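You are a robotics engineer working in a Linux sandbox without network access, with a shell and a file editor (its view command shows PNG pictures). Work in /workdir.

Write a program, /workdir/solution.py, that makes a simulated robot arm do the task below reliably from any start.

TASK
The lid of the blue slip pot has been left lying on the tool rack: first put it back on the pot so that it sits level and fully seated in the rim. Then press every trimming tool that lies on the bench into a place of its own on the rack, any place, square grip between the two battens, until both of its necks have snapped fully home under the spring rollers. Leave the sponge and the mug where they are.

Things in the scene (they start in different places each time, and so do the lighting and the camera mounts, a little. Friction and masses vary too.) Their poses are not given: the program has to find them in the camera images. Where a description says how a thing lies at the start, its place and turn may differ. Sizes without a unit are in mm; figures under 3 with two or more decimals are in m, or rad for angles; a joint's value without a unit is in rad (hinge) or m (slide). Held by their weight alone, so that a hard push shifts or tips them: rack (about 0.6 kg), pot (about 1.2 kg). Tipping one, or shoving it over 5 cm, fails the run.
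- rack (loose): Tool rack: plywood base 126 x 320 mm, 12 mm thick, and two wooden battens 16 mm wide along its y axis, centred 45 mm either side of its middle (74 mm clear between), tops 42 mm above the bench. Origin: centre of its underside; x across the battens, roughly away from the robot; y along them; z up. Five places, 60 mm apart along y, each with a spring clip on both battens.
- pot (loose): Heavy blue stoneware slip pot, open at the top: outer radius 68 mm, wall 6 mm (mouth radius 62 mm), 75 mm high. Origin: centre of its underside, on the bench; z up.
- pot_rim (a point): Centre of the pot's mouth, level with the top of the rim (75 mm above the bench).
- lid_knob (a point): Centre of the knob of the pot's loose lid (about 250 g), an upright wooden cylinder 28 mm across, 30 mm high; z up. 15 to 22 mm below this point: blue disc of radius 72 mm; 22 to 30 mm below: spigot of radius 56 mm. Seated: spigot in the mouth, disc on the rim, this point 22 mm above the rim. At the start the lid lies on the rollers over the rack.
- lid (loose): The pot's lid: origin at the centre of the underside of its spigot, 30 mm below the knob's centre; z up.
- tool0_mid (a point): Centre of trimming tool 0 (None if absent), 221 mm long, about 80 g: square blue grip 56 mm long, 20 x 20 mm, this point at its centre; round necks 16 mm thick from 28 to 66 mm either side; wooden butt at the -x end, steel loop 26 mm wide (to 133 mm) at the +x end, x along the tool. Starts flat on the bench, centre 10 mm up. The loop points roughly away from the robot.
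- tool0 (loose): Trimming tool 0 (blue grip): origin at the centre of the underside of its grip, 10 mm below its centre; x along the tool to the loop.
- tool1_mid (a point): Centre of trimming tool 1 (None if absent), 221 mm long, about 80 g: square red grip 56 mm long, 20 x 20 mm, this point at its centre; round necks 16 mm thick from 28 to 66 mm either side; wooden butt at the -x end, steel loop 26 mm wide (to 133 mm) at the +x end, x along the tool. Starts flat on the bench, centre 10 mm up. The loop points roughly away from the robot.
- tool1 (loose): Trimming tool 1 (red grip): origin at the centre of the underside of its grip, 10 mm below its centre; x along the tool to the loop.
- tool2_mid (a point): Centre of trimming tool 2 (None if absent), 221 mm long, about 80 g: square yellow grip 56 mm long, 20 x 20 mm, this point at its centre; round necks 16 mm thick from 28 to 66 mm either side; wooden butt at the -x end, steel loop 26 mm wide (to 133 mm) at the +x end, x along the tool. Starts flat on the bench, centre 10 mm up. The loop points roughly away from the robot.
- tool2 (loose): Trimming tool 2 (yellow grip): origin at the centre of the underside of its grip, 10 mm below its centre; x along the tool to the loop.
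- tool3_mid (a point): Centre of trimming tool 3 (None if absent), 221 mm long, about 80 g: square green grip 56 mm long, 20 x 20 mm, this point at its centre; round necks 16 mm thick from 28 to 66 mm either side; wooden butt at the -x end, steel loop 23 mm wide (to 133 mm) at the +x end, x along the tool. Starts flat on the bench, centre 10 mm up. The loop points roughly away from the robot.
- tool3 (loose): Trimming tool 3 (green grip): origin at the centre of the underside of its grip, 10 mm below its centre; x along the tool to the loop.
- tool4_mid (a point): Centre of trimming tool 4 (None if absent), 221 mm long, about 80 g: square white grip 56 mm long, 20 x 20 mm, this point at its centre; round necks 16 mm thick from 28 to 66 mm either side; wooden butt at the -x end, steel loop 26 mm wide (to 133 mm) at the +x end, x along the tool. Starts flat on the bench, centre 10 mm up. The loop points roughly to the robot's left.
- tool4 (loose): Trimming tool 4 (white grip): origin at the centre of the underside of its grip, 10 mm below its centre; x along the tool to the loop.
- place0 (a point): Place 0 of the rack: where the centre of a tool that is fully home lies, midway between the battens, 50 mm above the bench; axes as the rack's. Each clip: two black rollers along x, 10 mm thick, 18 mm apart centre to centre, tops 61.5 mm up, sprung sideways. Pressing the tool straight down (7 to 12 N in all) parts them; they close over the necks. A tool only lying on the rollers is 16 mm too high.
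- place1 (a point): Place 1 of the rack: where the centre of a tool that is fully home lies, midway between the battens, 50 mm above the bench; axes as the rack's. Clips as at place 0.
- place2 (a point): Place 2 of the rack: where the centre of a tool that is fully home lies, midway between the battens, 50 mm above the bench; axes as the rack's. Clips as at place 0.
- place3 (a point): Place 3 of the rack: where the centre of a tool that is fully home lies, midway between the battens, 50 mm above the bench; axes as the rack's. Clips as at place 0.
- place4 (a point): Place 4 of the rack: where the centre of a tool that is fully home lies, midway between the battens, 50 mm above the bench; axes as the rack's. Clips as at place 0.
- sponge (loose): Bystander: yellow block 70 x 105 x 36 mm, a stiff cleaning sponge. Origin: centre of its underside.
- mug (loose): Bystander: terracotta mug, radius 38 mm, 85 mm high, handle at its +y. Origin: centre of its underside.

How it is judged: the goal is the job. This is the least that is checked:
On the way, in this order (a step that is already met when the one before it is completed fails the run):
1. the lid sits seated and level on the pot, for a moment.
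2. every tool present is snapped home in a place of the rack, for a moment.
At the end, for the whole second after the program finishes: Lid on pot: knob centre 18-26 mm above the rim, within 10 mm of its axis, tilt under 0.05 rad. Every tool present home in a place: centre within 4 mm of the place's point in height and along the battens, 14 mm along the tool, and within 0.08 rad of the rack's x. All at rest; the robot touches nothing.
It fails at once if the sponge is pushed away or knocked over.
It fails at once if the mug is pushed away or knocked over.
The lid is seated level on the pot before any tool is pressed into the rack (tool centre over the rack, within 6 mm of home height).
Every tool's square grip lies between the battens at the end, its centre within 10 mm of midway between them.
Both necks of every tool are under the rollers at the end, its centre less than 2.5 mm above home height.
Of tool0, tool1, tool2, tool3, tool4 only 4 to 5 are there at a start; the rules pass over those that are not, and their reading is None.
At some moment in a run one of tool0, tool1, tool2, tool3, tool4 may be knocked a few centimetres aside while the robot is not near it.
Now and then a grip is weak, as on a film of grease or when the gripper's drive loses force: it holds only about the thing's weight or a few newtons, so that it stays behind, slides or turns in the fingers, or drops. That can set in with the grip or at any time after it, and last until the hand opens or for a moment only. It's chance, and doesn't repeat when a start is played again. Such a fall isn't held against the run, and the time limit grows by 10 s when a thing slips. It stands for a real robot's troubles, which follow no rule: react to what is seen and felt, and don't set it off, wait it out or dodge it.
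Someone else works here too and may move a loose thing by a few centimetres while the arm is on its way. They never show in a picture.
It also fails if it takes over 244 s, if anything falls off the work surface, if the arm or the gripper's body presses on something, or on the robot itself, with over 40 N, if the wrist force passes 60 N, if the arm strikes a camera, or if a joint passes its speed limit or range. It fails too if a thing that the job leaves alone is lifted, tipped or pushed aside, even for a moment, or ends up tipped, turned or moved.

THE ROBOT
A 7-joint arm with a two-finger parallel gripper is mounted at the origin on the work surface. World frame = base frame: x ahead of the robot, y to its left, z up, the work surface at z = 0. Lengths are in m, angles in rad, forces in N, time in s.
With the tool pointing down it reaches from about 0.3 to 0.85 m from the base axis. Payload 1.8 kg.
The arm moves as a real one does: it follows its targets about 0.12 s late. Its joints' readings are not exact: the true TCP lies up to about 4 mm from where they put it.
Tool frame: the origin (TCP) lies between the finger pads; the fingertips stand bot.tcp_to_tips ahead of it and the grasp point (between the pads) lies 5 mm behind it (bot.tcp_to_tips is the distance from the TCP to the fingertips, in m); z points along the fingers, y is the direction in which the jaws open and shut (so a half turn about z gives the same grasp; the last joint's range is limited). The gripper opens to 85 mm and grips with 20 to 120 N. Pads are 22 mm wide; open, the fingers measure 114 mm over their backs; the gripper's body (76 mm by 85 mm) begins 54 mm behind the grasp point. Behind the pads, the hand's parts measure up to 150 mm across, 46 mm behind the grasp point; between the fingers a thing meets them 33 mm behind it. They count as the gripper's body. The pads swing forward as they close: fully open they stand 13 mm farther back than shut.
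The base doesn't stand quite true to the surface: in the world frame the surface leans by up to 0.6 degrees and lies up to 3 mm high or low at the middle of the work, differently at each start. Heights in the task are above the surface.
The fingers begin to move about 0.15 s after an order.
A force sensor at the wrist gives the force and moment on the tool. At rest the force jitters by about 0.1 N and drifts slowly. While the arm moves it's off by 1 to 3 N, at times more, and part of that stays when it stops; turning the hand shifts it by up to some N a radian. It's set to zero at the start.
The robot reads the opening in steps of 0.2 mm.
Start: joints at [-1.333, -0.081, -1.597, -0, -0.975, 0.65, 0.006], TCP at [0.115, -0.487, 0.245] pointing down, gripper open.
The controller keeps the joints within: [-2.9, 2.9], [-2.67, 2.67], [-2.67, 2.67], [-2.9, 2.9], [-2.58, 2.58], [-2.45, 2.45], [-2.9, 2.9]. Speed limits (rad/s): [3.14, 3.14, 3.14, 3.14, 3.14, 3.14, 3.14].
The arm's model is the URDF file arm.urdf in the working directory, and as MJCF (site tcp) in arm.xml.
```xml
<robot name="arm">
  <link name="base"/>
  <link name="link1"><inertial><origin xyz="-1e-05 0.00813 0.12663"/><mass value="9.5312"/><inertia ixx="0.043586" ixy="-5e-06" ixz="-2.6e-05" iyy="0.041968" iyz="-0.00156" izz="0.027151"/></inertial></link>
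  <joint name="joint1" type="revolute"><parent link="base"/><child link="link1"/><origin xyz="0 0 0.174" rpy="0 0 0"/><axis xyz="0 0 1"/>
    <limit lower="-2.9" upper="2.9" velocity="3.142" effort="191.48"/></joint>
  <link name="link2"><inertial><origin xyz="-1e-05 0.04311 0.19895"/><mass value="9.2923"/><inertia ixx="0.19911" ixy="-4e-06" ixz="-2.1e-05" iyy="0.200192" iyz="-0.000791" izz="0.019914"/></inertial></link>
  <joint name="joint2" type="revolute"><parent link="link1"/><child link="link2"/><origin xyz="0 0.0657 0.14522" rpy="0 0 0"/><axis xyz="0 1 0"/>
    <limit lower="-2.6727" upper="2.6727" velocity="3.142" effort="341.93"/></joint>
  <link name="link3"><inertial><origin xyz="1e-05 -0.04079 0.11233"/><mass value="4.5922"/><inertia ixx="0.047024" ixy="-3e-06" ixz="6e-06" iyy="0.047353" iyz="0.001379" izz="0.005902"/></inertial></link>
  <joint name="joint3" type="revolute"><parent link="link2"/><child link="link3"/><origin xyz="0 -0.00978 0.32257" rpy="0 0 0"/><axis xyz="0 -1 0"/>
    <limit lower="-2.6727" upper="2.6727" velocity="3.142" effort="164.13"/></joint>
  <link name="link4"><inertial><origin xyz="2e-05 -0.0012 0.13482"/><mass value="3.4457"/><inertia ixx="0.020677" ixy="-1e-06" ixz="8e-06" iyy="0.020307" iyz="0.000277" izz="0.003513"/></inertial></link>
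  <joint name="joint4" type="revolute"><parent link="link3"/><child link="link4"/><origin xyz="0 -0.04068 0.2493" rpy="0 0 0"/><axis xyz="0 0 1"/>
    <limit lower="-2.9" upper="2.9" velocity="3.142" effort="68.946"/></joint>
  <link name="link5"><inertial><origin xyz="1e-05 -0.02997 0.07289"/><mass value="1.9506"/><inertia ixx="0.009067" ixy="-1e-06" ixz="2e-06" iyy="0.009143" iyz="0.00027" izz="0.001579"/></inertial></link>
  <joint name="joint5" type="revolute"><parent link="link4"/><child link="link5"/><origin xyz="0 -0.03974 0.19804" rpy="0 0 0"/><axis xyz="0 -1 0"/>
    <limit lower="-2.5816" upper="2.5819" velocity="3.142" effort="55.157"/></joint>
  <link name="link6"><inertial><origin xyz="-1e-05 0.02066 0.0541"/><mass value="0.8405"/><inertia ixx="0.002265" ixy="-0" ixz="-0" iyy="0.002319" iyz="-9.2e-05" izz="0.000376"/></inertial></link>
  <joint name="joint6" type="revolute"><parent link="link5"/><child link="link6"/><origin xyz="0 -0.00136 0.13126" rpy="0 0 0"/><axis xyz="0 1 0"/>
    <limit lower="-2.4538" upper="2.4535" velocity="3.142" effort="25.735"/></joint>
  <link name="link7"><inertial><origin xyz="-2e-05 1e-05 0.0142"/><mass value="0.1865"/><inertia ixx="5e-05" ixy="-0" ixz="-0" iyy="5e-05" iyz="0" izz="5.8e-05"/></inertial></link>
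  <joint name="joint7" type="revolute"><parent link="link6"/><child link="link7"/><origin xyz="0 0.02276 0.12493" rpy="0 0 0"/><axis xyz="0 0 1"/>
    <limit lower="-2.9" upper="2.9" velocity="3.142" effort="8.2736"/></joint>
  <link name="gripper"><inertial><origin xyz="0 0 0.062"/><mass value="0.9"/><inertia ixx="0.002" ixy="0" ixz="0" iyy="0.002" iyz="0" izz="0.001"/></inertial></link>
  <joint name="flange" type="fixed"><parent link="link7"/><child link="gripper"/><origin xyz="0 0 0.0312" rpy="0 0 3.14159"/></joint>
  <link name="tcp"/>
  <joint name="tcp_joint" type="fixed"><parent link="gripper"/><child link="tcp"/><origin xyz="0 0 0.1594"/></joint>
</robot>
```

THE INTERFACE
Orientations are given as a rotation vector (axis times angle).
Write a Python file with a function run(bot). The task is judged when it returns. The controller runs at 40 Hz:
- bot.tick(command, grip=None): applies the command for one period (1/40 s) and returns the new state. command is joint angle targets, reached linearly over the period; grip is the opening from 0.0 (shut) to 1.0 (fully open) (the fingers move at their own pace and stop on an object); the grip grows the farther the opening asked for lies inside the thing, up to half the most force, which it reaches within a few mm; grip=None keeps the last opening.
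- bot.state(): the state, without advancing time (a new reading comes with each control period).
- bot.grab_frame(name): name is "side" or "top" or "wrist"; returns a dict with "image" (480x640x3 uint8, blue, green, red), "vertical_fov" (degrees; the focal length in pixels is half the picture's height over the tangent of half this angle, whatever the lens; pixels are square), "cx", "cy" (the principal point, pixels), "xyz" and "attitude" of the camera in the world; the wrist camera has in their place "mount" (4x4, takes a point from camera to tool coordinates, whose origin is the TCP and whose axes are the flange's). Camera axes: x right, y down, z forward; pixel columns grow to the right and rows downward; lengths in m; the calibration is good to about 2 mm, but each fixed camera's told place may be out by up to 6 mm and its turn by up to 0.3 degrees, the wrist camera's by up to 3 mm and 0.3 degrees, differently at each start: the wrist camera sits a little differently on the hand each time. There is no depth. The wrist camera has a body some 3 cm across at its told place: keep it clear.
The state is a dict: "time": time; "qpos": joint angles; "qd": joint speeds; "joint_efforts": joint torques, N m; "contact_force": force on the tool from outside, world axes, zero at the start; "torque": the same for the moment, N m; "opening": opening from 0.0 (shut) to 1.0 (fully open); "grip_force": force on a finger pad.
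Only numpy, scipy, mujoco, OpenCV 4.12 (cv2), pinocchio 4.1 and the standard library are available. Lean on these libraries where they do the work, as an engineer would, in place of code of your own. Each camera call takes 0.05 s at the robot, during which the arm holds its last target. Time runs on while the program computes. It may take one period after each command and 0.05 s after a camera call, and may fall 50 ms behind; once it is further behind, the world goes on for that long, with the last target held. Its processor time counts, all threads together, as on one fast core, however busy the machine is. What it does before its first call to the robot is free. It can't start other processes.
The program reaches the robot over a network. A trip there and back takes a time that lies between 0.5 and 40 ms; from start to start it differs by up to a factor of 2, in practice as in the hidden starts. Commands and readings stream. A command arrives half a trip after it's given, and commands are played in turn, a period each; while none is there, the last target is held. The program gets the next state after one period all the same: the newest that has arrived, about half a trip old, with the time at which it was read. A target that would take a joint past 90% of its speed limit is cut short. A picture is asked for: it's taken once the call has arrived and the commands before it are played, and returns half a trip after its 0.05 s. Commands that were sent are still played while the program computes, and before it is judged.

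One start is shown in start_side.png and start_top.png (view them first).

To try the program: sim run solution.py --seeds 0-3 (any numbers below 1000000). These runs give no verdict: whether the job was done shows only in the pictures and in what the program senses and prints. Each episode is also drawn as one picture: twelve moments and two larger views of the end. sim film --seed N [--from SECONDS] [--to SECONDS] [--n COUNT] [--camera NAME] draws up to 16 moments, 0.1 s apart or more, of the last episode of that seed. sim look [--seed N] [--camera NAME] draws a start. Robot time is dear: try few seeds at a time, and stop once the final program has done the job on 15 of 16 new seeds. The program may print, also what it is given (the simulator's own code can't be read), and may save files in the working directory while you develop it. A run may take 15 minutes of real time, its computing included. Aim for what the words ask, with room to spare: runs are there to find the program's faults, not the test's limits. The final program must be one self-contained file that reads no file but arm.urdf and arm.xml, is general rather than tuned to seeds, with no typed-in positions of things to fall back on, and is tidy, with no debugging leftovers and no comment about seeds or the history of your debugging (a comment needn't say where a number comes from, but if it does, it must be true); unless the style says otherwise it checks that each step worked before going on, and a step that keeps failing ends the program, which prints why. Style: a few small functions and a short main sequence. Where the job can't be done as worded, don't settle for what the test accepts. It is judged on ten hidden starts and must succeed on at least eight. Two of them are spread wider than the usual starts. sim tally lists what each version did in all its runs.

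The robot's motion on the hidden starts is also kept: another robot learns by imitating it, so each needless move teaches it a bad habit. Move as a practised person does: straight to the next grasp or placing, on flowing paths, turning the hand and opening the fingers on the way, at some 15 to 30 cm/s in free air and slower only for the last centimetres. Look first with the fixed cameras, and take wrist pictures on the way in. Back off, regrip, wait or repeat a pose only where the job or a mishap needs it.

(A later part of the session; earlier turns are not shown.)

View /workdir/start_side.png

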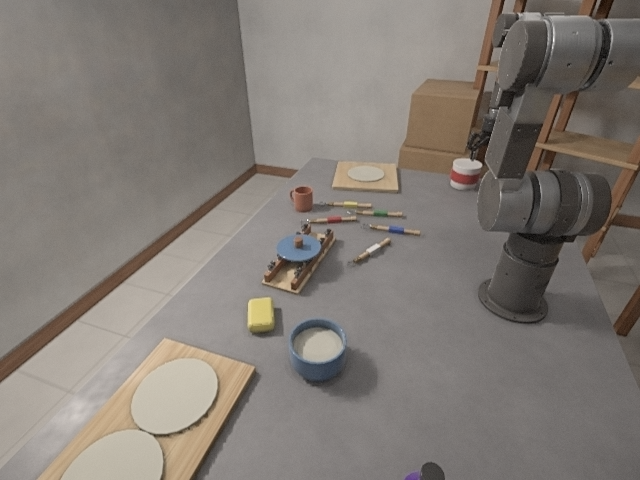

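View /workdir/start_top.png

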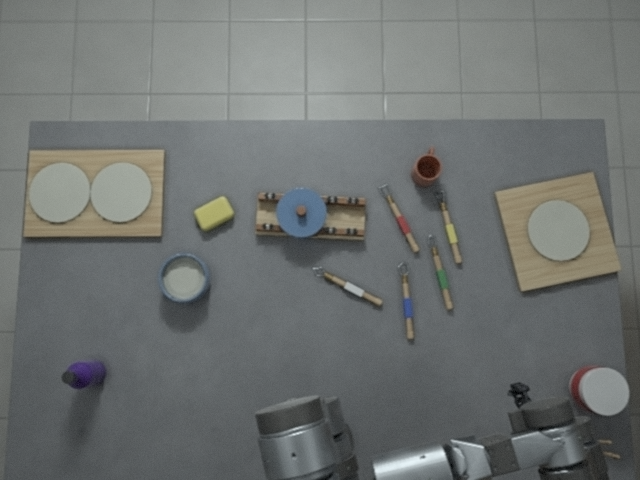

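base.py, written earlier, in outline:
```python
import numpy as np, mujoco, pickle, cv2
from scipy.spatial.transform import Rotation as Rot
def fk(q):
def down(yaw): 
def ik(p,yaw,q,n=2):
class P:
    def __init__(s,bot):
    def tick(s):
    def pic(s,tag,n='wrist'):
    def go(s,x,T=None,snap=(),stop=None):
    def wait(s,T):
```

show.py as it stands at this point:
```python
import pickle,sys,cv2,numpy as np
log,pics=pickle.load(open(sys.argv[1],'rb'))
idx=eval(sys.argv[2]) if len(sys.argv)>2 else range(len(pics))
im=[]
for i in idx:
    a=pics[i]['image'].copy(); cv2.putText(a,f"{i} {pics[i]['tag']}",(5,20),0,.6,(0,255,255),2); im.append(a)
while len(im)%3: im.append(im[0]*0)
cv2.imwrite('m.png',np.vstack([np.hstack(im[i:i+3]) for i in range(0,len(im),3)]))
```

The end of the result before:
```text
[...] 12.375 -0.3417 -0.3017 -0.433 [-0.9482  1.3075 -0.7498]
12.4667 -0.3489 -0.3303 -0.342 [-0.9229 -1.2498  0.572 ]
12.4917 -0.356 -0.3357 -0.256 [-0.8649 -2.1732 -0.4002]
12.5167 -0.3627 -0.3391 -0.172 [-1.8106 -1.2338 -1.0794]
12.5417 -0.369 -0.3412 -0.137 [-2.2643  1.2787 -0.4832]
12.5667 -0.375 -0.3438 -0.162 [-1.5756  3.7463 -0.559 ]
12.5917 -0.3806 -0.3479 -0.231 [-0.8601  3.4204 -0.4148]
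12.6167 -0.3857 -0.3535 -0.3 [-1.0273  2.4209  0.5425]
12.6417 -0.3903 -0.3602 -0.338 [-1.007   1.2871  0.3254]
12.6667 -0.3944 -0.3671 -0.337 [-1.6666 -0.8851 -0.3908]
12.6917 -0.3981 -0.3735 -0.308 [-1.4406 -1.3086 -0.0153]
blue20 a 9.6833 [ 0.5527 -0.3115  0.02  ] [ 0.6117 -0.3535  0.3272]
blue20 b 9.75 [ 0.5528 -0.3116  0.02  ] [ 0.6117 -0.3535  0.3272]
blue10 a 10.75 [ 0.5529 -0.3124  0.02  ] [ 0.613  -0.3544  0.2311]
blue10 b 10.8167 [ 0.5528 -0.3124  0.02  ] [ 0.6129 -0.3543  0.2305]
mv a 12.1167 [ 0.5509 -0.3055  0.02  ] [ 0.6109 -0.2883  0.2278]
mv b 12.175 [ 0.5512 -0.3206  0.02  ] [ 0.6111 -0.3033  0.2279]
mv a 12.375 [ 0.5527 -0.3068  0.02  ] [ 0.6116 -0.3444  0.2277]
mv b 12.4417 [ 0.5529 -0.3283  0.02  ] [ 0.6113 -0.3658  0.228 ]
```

```bash
cd /workdir; mkdir -p tops; for s in $(seq 0 23); do f=$(sim look --seed $s --camera top | awk '{print $2}'); cp $f tops/$s.png; done; python - <<'E'
import cv2,numpy as np,pickle
im=[cv2.imread(f'tops/{i}.png')[120:360,120:560] for i in range(6,22)]
cv2.imwrite('m.png',np.vstack([np.hstack(im[i:i+4]) for i in range(0,16,4)]))
log,pics=pickle.load(open('d/p1.pkl','rb'))
def wb(im):
    g=np.median(im[::8,::8].reshape(-1,3),0); return np.clip(im*(120/g),0,255).astype(np.uint8),g
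def pr(im,pts):
    w,g=wb(im); h=cv2.cvtColor(cv2.blur(w,(3,3)),cv2.COLOR_BGR2HSV); print(g,{k:h[v,u].tolist() for k,(u,v) in pts.items()})
pr(pics[3]['image'],dict(yel=(333,230),wood=(333,130),brass=(335,45),board=(550,200),green=(15,250),finger=(130,380)))
pr(pics[4]['image'],dict(white=(315,230),batten=(530,150),roller=(590,100),lid=(600,250)))
pr(pics[5]['image'],dict(blue=(318,190),mug=(30,15),base=(180,310)))
pr(pics[9]['image'],dict(rim=(318,88),inner=(310,310),slip=(310,200),sponge=(100,15)))
pr(pics[11]['image'],dict(lid=(250,250),lidhi=(430,120),knob=(320,270),roller=(132,108),batten=(220,105),base=(560,250)))
c=lambda u,v:(int(130+u/2.4),int(140+v/2.4))
pr(cv2.imread('tops/0.png'),dict(blue=c(703,256),green=c(757,389),white=c(446,361),yel=c(880,340),wood=c(750,440),wood2=c(897,390),lid=c(440,275),rim=c(217,298),sponge=c(125,150),board=c(920,150),base=c(570,280),batten=c(570,232),roller=c(595,236)))
pr(cv2.imread('tops/3.png'),dict(blue=c(710,346),green=c(775,326),white=c(400,350),yel=c(746,194),wood=c(770,380),red=c(840,350),lid=c(460,275),mug=c(700,60)))
E
```

View /workdir/m.png

```text
[106. 116. 121.] {'yel': [25, 117, 168], 'wood': [11, 79, 172], 'brass': [19, 116, 184], 'board': [15, 60, 162], 'green': [66, 96, 64], 'finger': [120, 17, 15]}
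[117. 119. 123.] {'white': [13, 10, 183], 'batten': [11, 132, 106], 'roller': [120, 5, 49], 'lid': [106, 85, 132]}
[121. 124. 129.] {'blue': [113, 137, 145], 'mug': [7, 111, 99], 'base': [18, 64, 172]}
[112. 116. 119.] {'rim': [106, 90, 127], 'inner': [107, 65, 74], 'slip': [9, 19, 177], 'sponge': [24, 105, 180]}
[135. 130. 118.] {'lid': [109, 47, 137], 'lidhi': [133, 18, 101], 'knob': [10, 138, 165], 'roller': [8, 53, 53], 'batten': [10, 132, 143], 'base': [13, 100, 205]}
[119. 120. 116.] {'blue': [113, 116, 134], 'green': [64, 70, 124], 'white': [0, 1, 181], 'yel': [26, 97, 161], 'wood': [13, 62, 149], 'wood2': [14, 63, 142], 'lid': [106, 88, 133], 'rim': [106, 39, 123], 'sponge': [26, 108, 181], 'board': [18, 70, 142], 'base': [18, 56, 163], 'batten': [12, 88, 107], 'roller': [9, 24, 75]}
[111. 110. 106.] {'blue': [112, 120, 119], 'green': [65, 88, 125], 'white': [30, 8, 183], 'yel': [21, 106, 168], 'wood': [15, 69, 155], 'red': [0, 132, 135], 'lid': [106, 80, 124], 'mug': [7, 145, 65]}
```

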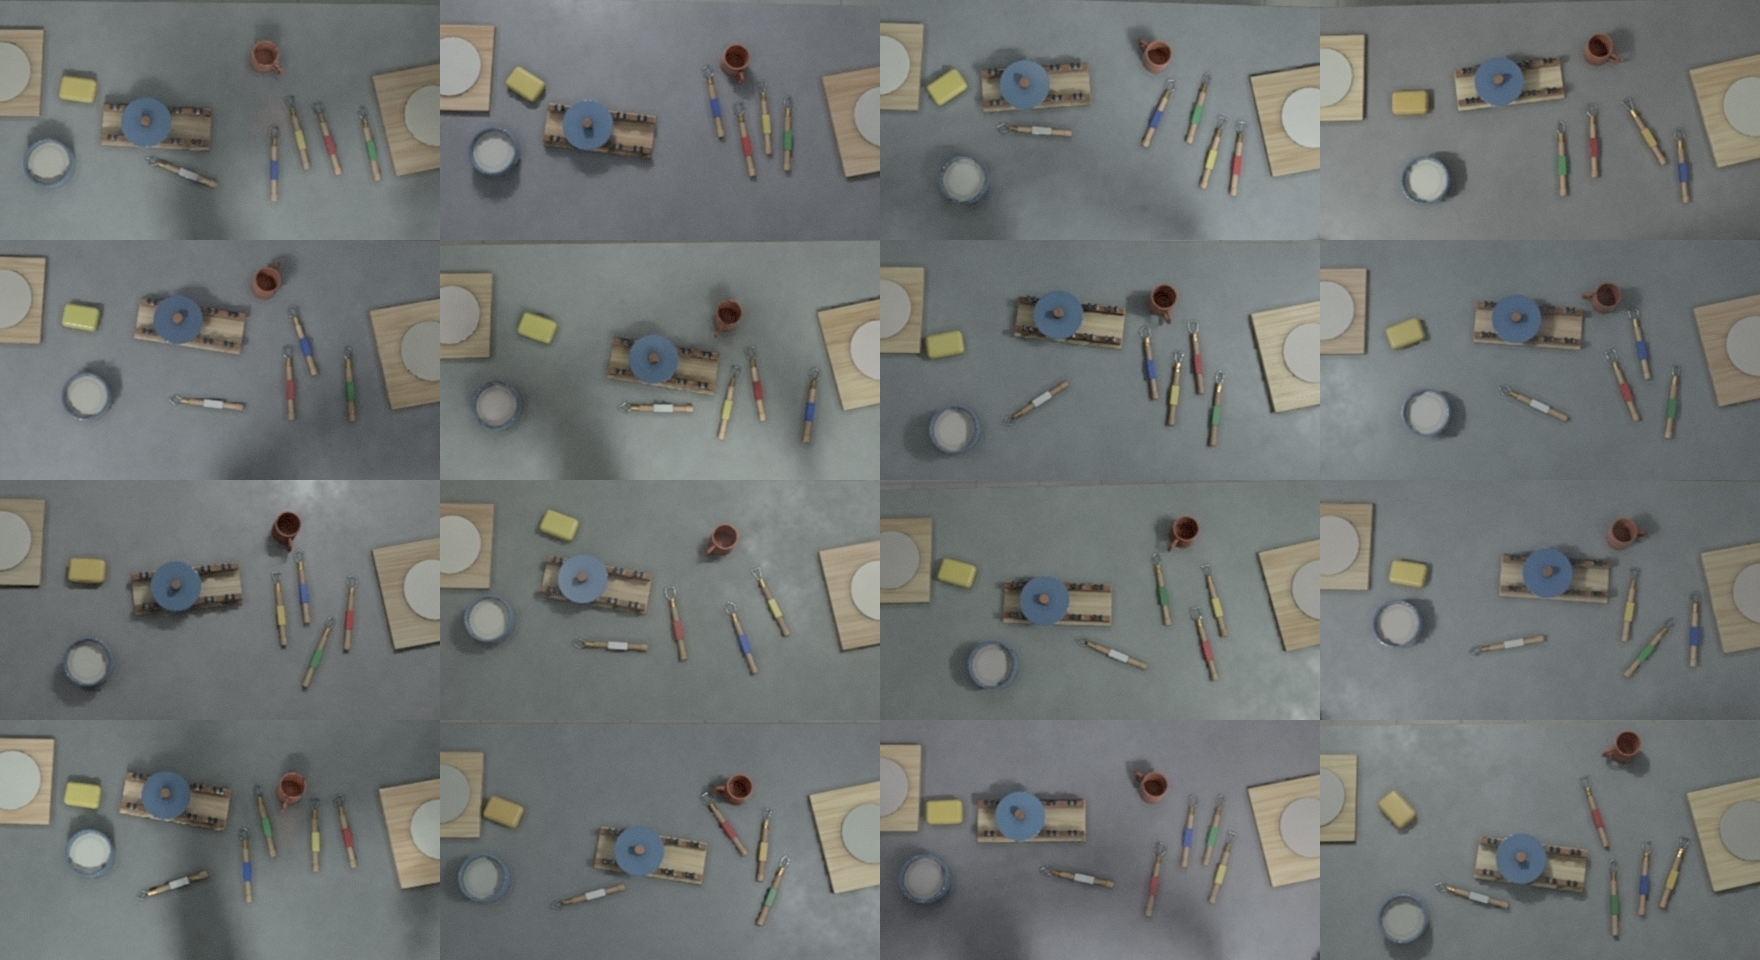

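```bash
cd /workdir; python - <<'E'
from base import *
log,pics=pickle.load(open('d/p1.pkl','rb'))
def w(i,u,v,z):
    p=pics[i];F=240/np.tan(np.radians(p['vertical_fov']/2));T=fk(p['b']['qpos'])@p['mount']; r=T[:3,:3]@[(u-p['cx'])/F,(v-p['cy'])/F,1]; return (T[:3,3]+r*(z-T[2,3])/r[2]).round(4)
c=[w(10,u-640,v-960,.0565) for u,v in [(832,1057),(818,1200),(1128,1107),(1093,1241),(1224,1123),(1182,1255)]]
print(np.array(c)); a=(c[0]+c[1])/2;b=(c[4]+c[5])/2;print(a,b,(a+b)/2,np.linalg.norm(a-b),np.arctan2(*(a-b)[1::-1])-np.pi/2,np.linalg.norm(c[0]-c[1]))
print('knob',w(11,322,270,.1065),'pot',w(9,314,205,.075),w(9,188,205,.075),w(9,440,205,.075),w(9,314,81,.075),w(9,314,329,.075))
print('white',w(4,316,238,.02))
cv2.imwrite('m.png',np.hstack([cv2.resize(pics[11]['image'][30:180,70:270],None,fx=4,fy=4),cv2.resize(pics[11]['image'][250:400,440:640],None,fx=4,fy=4)]))
E
```

View /workdir/m.png

```text
[[ 0.6129  0.0582  0.0565]
 [ 0.523   0.0735  0.0565]
 [ 0.5833 -0.1213  0.0565]
 [ 0.4947 -0.106   0.0565]
 [ 0.5734 -0.1816  0.0565]
 [ 0.4847 -0.1661  0.0565]]
[0.56795 0.06585 0.0565 ] [ 0.52905 -0.17385  0.0565 ] [ 0.5485 -0.054   0.0565] 0.2428359528570677 -0.16088358920197932 0.0911926532128548
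knob [ 0.5539 -0.0201  0.1065] pot [0.5652 0.2713 0.075 ] [0.5651 0.3391 0.075 ] [0.5652 0.2036 0.075 ] [0.6295 0.271  0.075 ] [0.4913 0.2717 0.075 ]
white [ 0.4294 -0.002   0.02  ]
```

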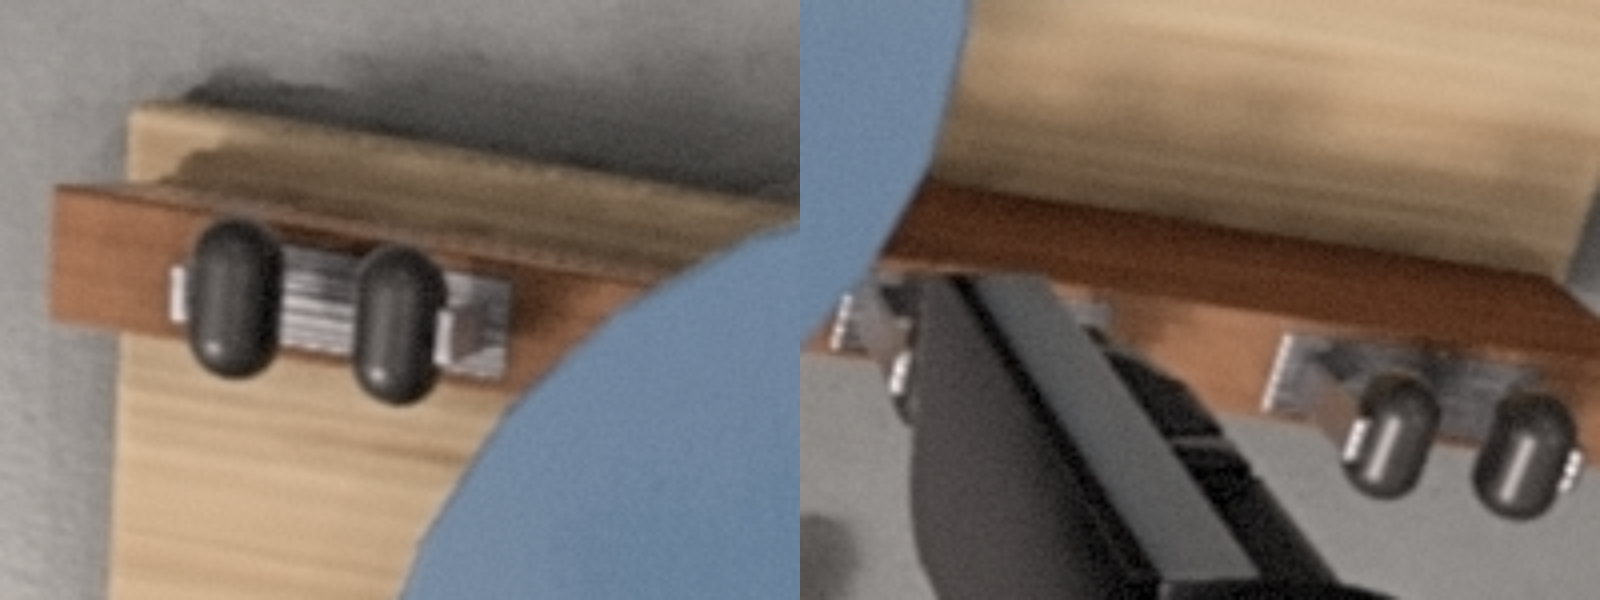

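```bash
cd /workdir; cat > p2.py <<'E'
exec(open('base.py').read())
def run(bot):
    p=P(bot); p.pic('top','top'); p.wait(.3)
    def look(x,tag): p.go(x); p.wait(.3); p.pic(tag)
    def press(x,v,F):
        f0=p.st['contact_force'][2]; i=len(p.log)
        p.go(x,np.linalg.norm(np.array(x)-p.x)/v,stop=lambda s:s['contact_force'][2]-f0>F); p.wait(.4)
        print('press')
        for x,q,s in p.log[i::2]: print('%.2f cmd %.1f'%(s['time'],x[2]*1000),(fk(s['qpos'])[:3,3]*1000).round(1),s['contact_force'].round(1),round(s['opening']*85,1),round(s['grip_force'],1))
    def shut():
        p.g=0; i=len(p.log); p.wait(.8); print([(round(float(s['opening'])*85,1),round(float(s['grip_force']))) for _,_,s in p.log[i::2]])
    Y=.8; p.g=.65
    look([.555,-.0201,.17,Y],'lid'); p.go([.555,-.0201,.098,Y],.8); p.wait(.2); shut(); p.pic('held')
    p.go([.555,-.02,.16,Y]); look([.561,.18,.16,Y],'pot90'); look([.561,.236,.14,Y],'pot35'); look([.561,.2713,.125,Y],'pot0'); p.pic('s','side')
    press([.561,.2713,.09,Y],.03,6); p.g=.65; p.wait(.5); look([.561,.2713,.16,Y],'seated'); p.g=.5
    look([.4294,-.002,.15,1.57],'w'); look([.4294,-.002,.06,1.57],'w6'); press([.4294,-.002,.017,1.57],.04,6); shut(); p.pic('held')
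    p.go([.4294,-.002,.15,1.57]); look([.568,.0645,.15,-.161],'rack15'); look([.568,.0645,.10,-.161],'rack10')
    press([.568,.0645,.04,-.161],.03,20); p.pic('home'); p.x[2]=fk(p.st['qpos'])[2,3]; p.wait(.2); p.g=.5; p.wait(.4)
    look([.568,.0645,.10,-.161],'after'); look([.568,.0645,.15,-.161],'after15'); p.pic('t','top')
    p.save('d/p2.pkl')
E
sim run p2.py --seeds 0; python show.py d/p2.pkl "range(1,16)"
```

View /workdir/m.png

```text
seed 0: ran (26.78 s, 0.07 s of it while the program computed)
  peaks (forces smoothed over 0.04 s; joint_speed as a share of its limit): {'wrist_N': 36.17, 'joint_speed': 0.72}
  printed:
    [(55.2, 0), (55.2, 0), (55.2, 0), (54.8, 0), (48.3, 0), (40.9, 0), (33.3, 0), (26.4, 51), (26.1, 60), (26.1, 60), (26.1, 59), (26.1, 59), (26.1, 60), (26.1, 59), (26.1, 60), (26.1, 59)]
    press
    9.87 cmd 124.2 [561.4 271.6 125.1] [-1.3 -1.7 -3. ] 26.1 59.2
    9.92 cmd 122.7 [561.3 271.6 125. ] [-1.3 -1.6 -2.9] 26.1 59.2
    9.97 cmd 121.2 [561.1 271.4 124.9] [-1.8 -2.  -3.2] 26.1 59.2
    10.02 cmd 119.7 [561.3 271.5 124.9] [-2.3 -2.  -3.1] 26.1 59.2
    10.07 cmd 118.2 [562.4 272.1 124.6] [-1.3 -1.1 -3.1] 26.1 59.2
    10.12 cmd 116.6 [563.4 272.6 123.8] [-0.6 -1.1 -3.2] 26.1 59.2
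    10.17 cmd 115.1 [563.8 272.7 122.6] [-1.2 -1.  -3.1] 26.1 59.2
    10.22 cmd 113.6 [563.7 272.7 120.9] [-1.6 -1.5 -3. ] 26.1 59.2
    10.27 cmd 112.1 [563.1 272.4 118.6] [-1.7 -1.7 -3.3] 26.1 59.2
    10.32 cmd 110.5 [562.3 272.  116.1] [-1.6 -1.9 -3.1] 26.1 59.2
    10.37 cmd 109.0 [561.7 271.7 113.8] [-1.6 -2.  -3.5] 26.1 59.2
    10.42 cmd 107.5 [561.4 271.6 111.9] [-1.5 -1.3 -3.1] 26.1 59.2
    10.47 cmd 106.0 [561.4 271.6 110.3] [-1.  -0.9 -3.3] 26.1 59.2
    10.52 cmd 104.5 [561.4 271.6 108.7] [-1.5 -1.4 -3.2] 26.1 59.2
    10.57 cmd 102.9 [561.4 271.5 107.1] [-1.4 -1.7 -2.9] 26.1 59.2
    10.62 cmd 101.4 [561.3 271.5 105.6] [-1.4 -3.1 23.7] 26.1 62.9
    10.67 cmd 101.4 [561.7 271.6 105.6] [-2.6 -2.4  7. ] 26.1 60.3
    10.72 cmd 101.4 [561.7 271.6 105.6] [-4.1 -3.3 12.6] 26.1 60.7
    10.77 cmd 101.4 [561.7 271.6 105.6] [-4.7 -3.1 13.8] 26.1 61.0
    10.82 cmd 101.4 [561.7 271.6 105.6] [-4.7 -3.4 13.8] 26.1 61.0
    10.87 cmd 101.4 [561.7 271.6 105.6] [-5.  -3.3 14.1] 26.1 61.0
    10.92 cmd 101.4 [561.7 271.6 105.6] [-4.9 -3.4 14.1] 26.1 61.0
    10.97 cmd 101.4 [561.7 271.6 105.6] [-5.  -3.3 14.2] 26.1 61.0
    11.02 cmd 101.4 [561.7 271.6 105.6] [-5.  -3.4 14.1] 26.1 61.0
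    press
    15.23 cmd 59.0 [429.7  -2.   60.2] [-0.5 -2.4  0.4] 42.4 0.0
    15.28 cmd 57.0 [429.3  -1.9  59.8] [-0.7 -2.1 -0.3] 42.4 0.0
    15.33 cmd 55.0 [429.2  -1.9  59.6] [-1.6 -2.2 -0.6] 42.4 0.0
    15.38 cmd 53.0 [431.1  -1.9  59.7] [-0.8 -2.7  0.4] 42.4 0.0
    15.43 cmd 51.0 [432.5  -1.9  58.5] [ 0.1 -2.4  0.2] 42.4 0.0
    15.48 cmd 49.0 [431.7  -1.9  56. ] [-1.1 -2.2  0.5] 42.4 0.0
    15.53 cmd 47.0 [430.3  -1.9  53.2] [-1.2 -2.5 -0.6] 42.4 0.0
    15.58 cmd 45.0 [429.7  -1.9  50.6] [-0.7 -2.7 -0.3] 42.4 0.0
    15.63 cmd 43.0 [429.6  -1.9  48.3] [-0.3 -2.1 -0.3] 42.4 0.0
    15.68 cmd 41.0 [429.7  -1.9  46.2] [-0.1 -2.  -0.4] 42.4 0.0
    15.73 cmd 39.0 [429.7  -1.9  44.2] [ 0.  -2.   0.1] 42.4 0.0
    15.78 cmd 37.0 [429.6  -1.9  42.1] [-0.6 -1.8 -0.4] 42.4 0.0
    15.83 cmd 35.0 [429.5  -1.9  40.1] [-0.9 -2.1 -0. ] 42.4 0.0
    15.88 cmd 33.0 [429.5  -1.9  38.1] [-0.6 -1.8 -0.2] 42.4 0.0
    15.93 cmd 31.0 [429.5  -1.9  36. ] [-0.7 -1.7 -0.5] 42.4 0.0
    15.98 cmd 29.0 [429.5  -1.9  34. ] [-0.7 -1.9 -0.1] 42.4 0.0
    16.03 cmd 27.0 [429.5  -1.9  32. ] [-0.3 -2.2  0.1] 42.4 0.0
    16.08 cmd 25.0 [429.5  -1.9  30. ] [-0.3 -2.  -0.2] 42.4 0.0
    16.13 cmd 23.0 [429.5  -1.9  28. ] [-0.8 -2.1 -0.3] 42.4 0.0
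    16.18 cmd 21.0 [429.5  -1.9  26. ] [-0.6 -2.4 -0. ] 42.4 0.0
    16.23 cmd 19.0 [429.5  -1.9  24. ] [-0.8 -2.1 -0. ] 42.4 0.0
    16.28 cmd 17.0 [429.5  -1.9  22. ] [-0.9 -2.3 -0.2] 42.4 0.0
    16.33 cmd 17.0 [429.5  -1.9  20. ] [-0.9 -2.1  0.1] 42.4 0.0
    16.38 cmd 17.0 [429.3  -2.   18.1] [-1.  -2.4 -0.6] 42.4 0.0
    16.43 cmd 17.0 [428.7  -2.   17. ] [-1.2 -2.5 -0.7] 42.4 0.0
    16.48 cmd 17.0 [428.7  -1.9  16.7] [-0.5 -2.  -0.6] 42.4 0.0
    16.53 cmd 17.0 [429.2  -2.   16.9] [-0.6 -2.  -0.1] 42.4 0.0
    16.58 cmd 17.0 [429.6  -1.9  17. ] [-0.3 -2.  -0.2] 42.4 0.0
    16.63 cmd 17.0 [429.3  -1.9  16.9] [-0.8 -1.9 -0.4] 42.4 0.0
    16.68 cmd 17.0 [429.3  -1.9  16.8] [-1.1 -1.9 -0.5] 42.4 0.0
    [(42.4, 0), (42.4, 0), (42.4, 0), (42.0, 0), (35.5, 0), (28.1, 0), (20.7, 3), (18.7, 66), (18.5, 63), (18.7, 70), (18.7, 67), (18.7, 67), (18.7, 67), (18.7, 67), (18.7, 67), (18.7, 67)]
    press
    20.95 cmd 99.2 [568.7  64.5 100.2] [-1.2 -0.2 -0.5] 18.5 60.5
    21.00 cmd 97.8 [568.5  64.5  99.9] [-1.5 -0.3 -0.7] 18.5 60.5
    21.05 cmd 96.2 [568.2  64.4  99.4] [-1.8 -0.3 -1.2] 18.5 60.5
    21.10 cmd 94.8 [568.6  64.4  99.4] [-1.1 -0.3 -0.7] 18.5 60.5
    21.15 cmd 93.2 [569.3  64.6  99. ] [-1.  -0.1 -0.1] 18.5 60.5
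    21.20 cmd 91.8 [569.5  64.6  97.6] [-1.  -0.2  0.1] 18.5 60.5
    21.25 cmd 90.2 [568.9  64.5  95.5] [-0.8 -0.4 -0.3] 18.5 60.5
    21.30 cmd 88.8 [568.2  64.4  93.3] [-2.   0.5 -1.2] 18.5 60.5
    21.35 cmd 87.3 [567.9  64.4  91.4] [-1.4 -0.3 -0.4] 18.5 60.5
    21.40 cmd 85.8 [568.   64.4  89.7] [-1.   0.1 -0.8] 18.5 60.5
    21.45 cmd 84.2 [568.1  64.4  88.2] [-1.5  0.  -1. ] 18.5 60.5
    21.50 cmd 82.8 [568.1  64.4  86.6] [-1.2  0.  -1.1] 18.5 60.5
    21.55 cmd 81.2 [568.1  64.4  85.1] [-1.6  0.1 -0.8] 18.5 60.5
    21.60 cmd 79.8 [568.1  64.4  83.6] [-1.  -0.2 -0.9] 18.5 60.5
    21.65 cmd 78.2 [568.1  64.4  82. ] [-1.3  0.3 -0.9] 18.5 60.5
    21.70 cmd 76.8 [568.1  64.4  80.5] [-1.5 -0.4 -0.7] 18.5 60.5
    21.75 cmd 75.3 [568.1  64.4  79. ] [-1.   0.6 -0.8] 18.5 60.5
    21.80 cmd 73.8 [568.1  64.4  77.5] [-1.1  0.1 -0.6] 18.5 60.5
    21.85 cmd 72.3 [568.   64.4  76. ] [-0.7 -0.2 -0.1] 18.5 60.5
    21.90 cmd 70.8 [568.1  64.4  74.5] [-1.3 -0.1  0. ] 18.5 60.5
    21.95 cmd 69.2 [568.2  64.6  73.2] [-1.4  0.9  1.5] 18.5 60.8
    22.00 cmd 67.8 [568.5  64.7  72.2] [-2.   0.8  3.4] 18.5 61.0
    22.05 cmd 66.2 [568.9  64.6  71.1] [-1.9  0.5  4.1] 18.5 61.1
    22.10 cmd 64.8 [569.1  64.6  69.6] [-1.5  0.   4.4] 18.5 61.1
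    22.15 cmd 63.2 [569.2  64.6  68. ] [-1.1  0.4  3.3] 18.5 61.1
    22.20 cmd 61.8 [569.2  64.6  66.2] [-0.9  0.5  2.2] 18.5 60.9
    22.25 cmd 60.3 [568.9  64.6  64.3] [-1.1  0.3  1.3] 18.5 60.7
    22.30 cmd 58.8 [568.5  64.6  62.3] [ 0.   0.8 -0. ] 18.5 60.6
    22.35 cmd 57.2 [568.   64.5  60.4] [-0.5  1.2 -1.2] 18.5 60.4
    22.40 cmd 55.8 [567.3  64.5  58.6] [-1.   1.2 -1.8] 18.5 60.3
    22.45 cmd 54.3 [567.2  64.5  58.1] [-2.8  1.4  6.7] 18.7 61.3
    22.50 cmd 52.8 [567.2  64.5  58.1] [-4.5  0.6 14.8] 18.7 62.6
    22.55 cmd 51.3 [567.3  64.5  58. ] [-6.4  1.1 20.8] 18.7 63.4
    22.60 cmd 51.3 [567.3  64.5  58. ] [-8.4  0.6 27.7] 18.7 64.3
    22.65 cmd 51.3 [567.3  64.5  57.9] [-9.7  0.8 32.7] 18.7 65.0
    22.70 cmd 51.3 [567.3  64.5  57.9] [-10.1   0.6  34.4] 18.7 65.2
    22.75 cmd 51.3 [567.3  64.5  57.9] [-10.1   0.7  34.7] 18.7 65.3
    22.80 cmd 51.3 [567.3  64.5  57.9] [-10.2   0.7  34.7] 18.7 65.3
    22.85 cmd 51.3 [567.3  64.5  57.9] [-10.1   0.8  34.7] 18.7 65.3
    22.90 cmd 51.3 [567.3  64.5  57.9] [-10.2   0.8  34.8] 18.7 65.3
    22.95 cmd 51.3 [567.3  64.5  57.9] [-10.2   0.8  34.7] 18.7 65.3
seed 0 drawn, picture: /workdir/pics/film_4_0.png
1 run
```

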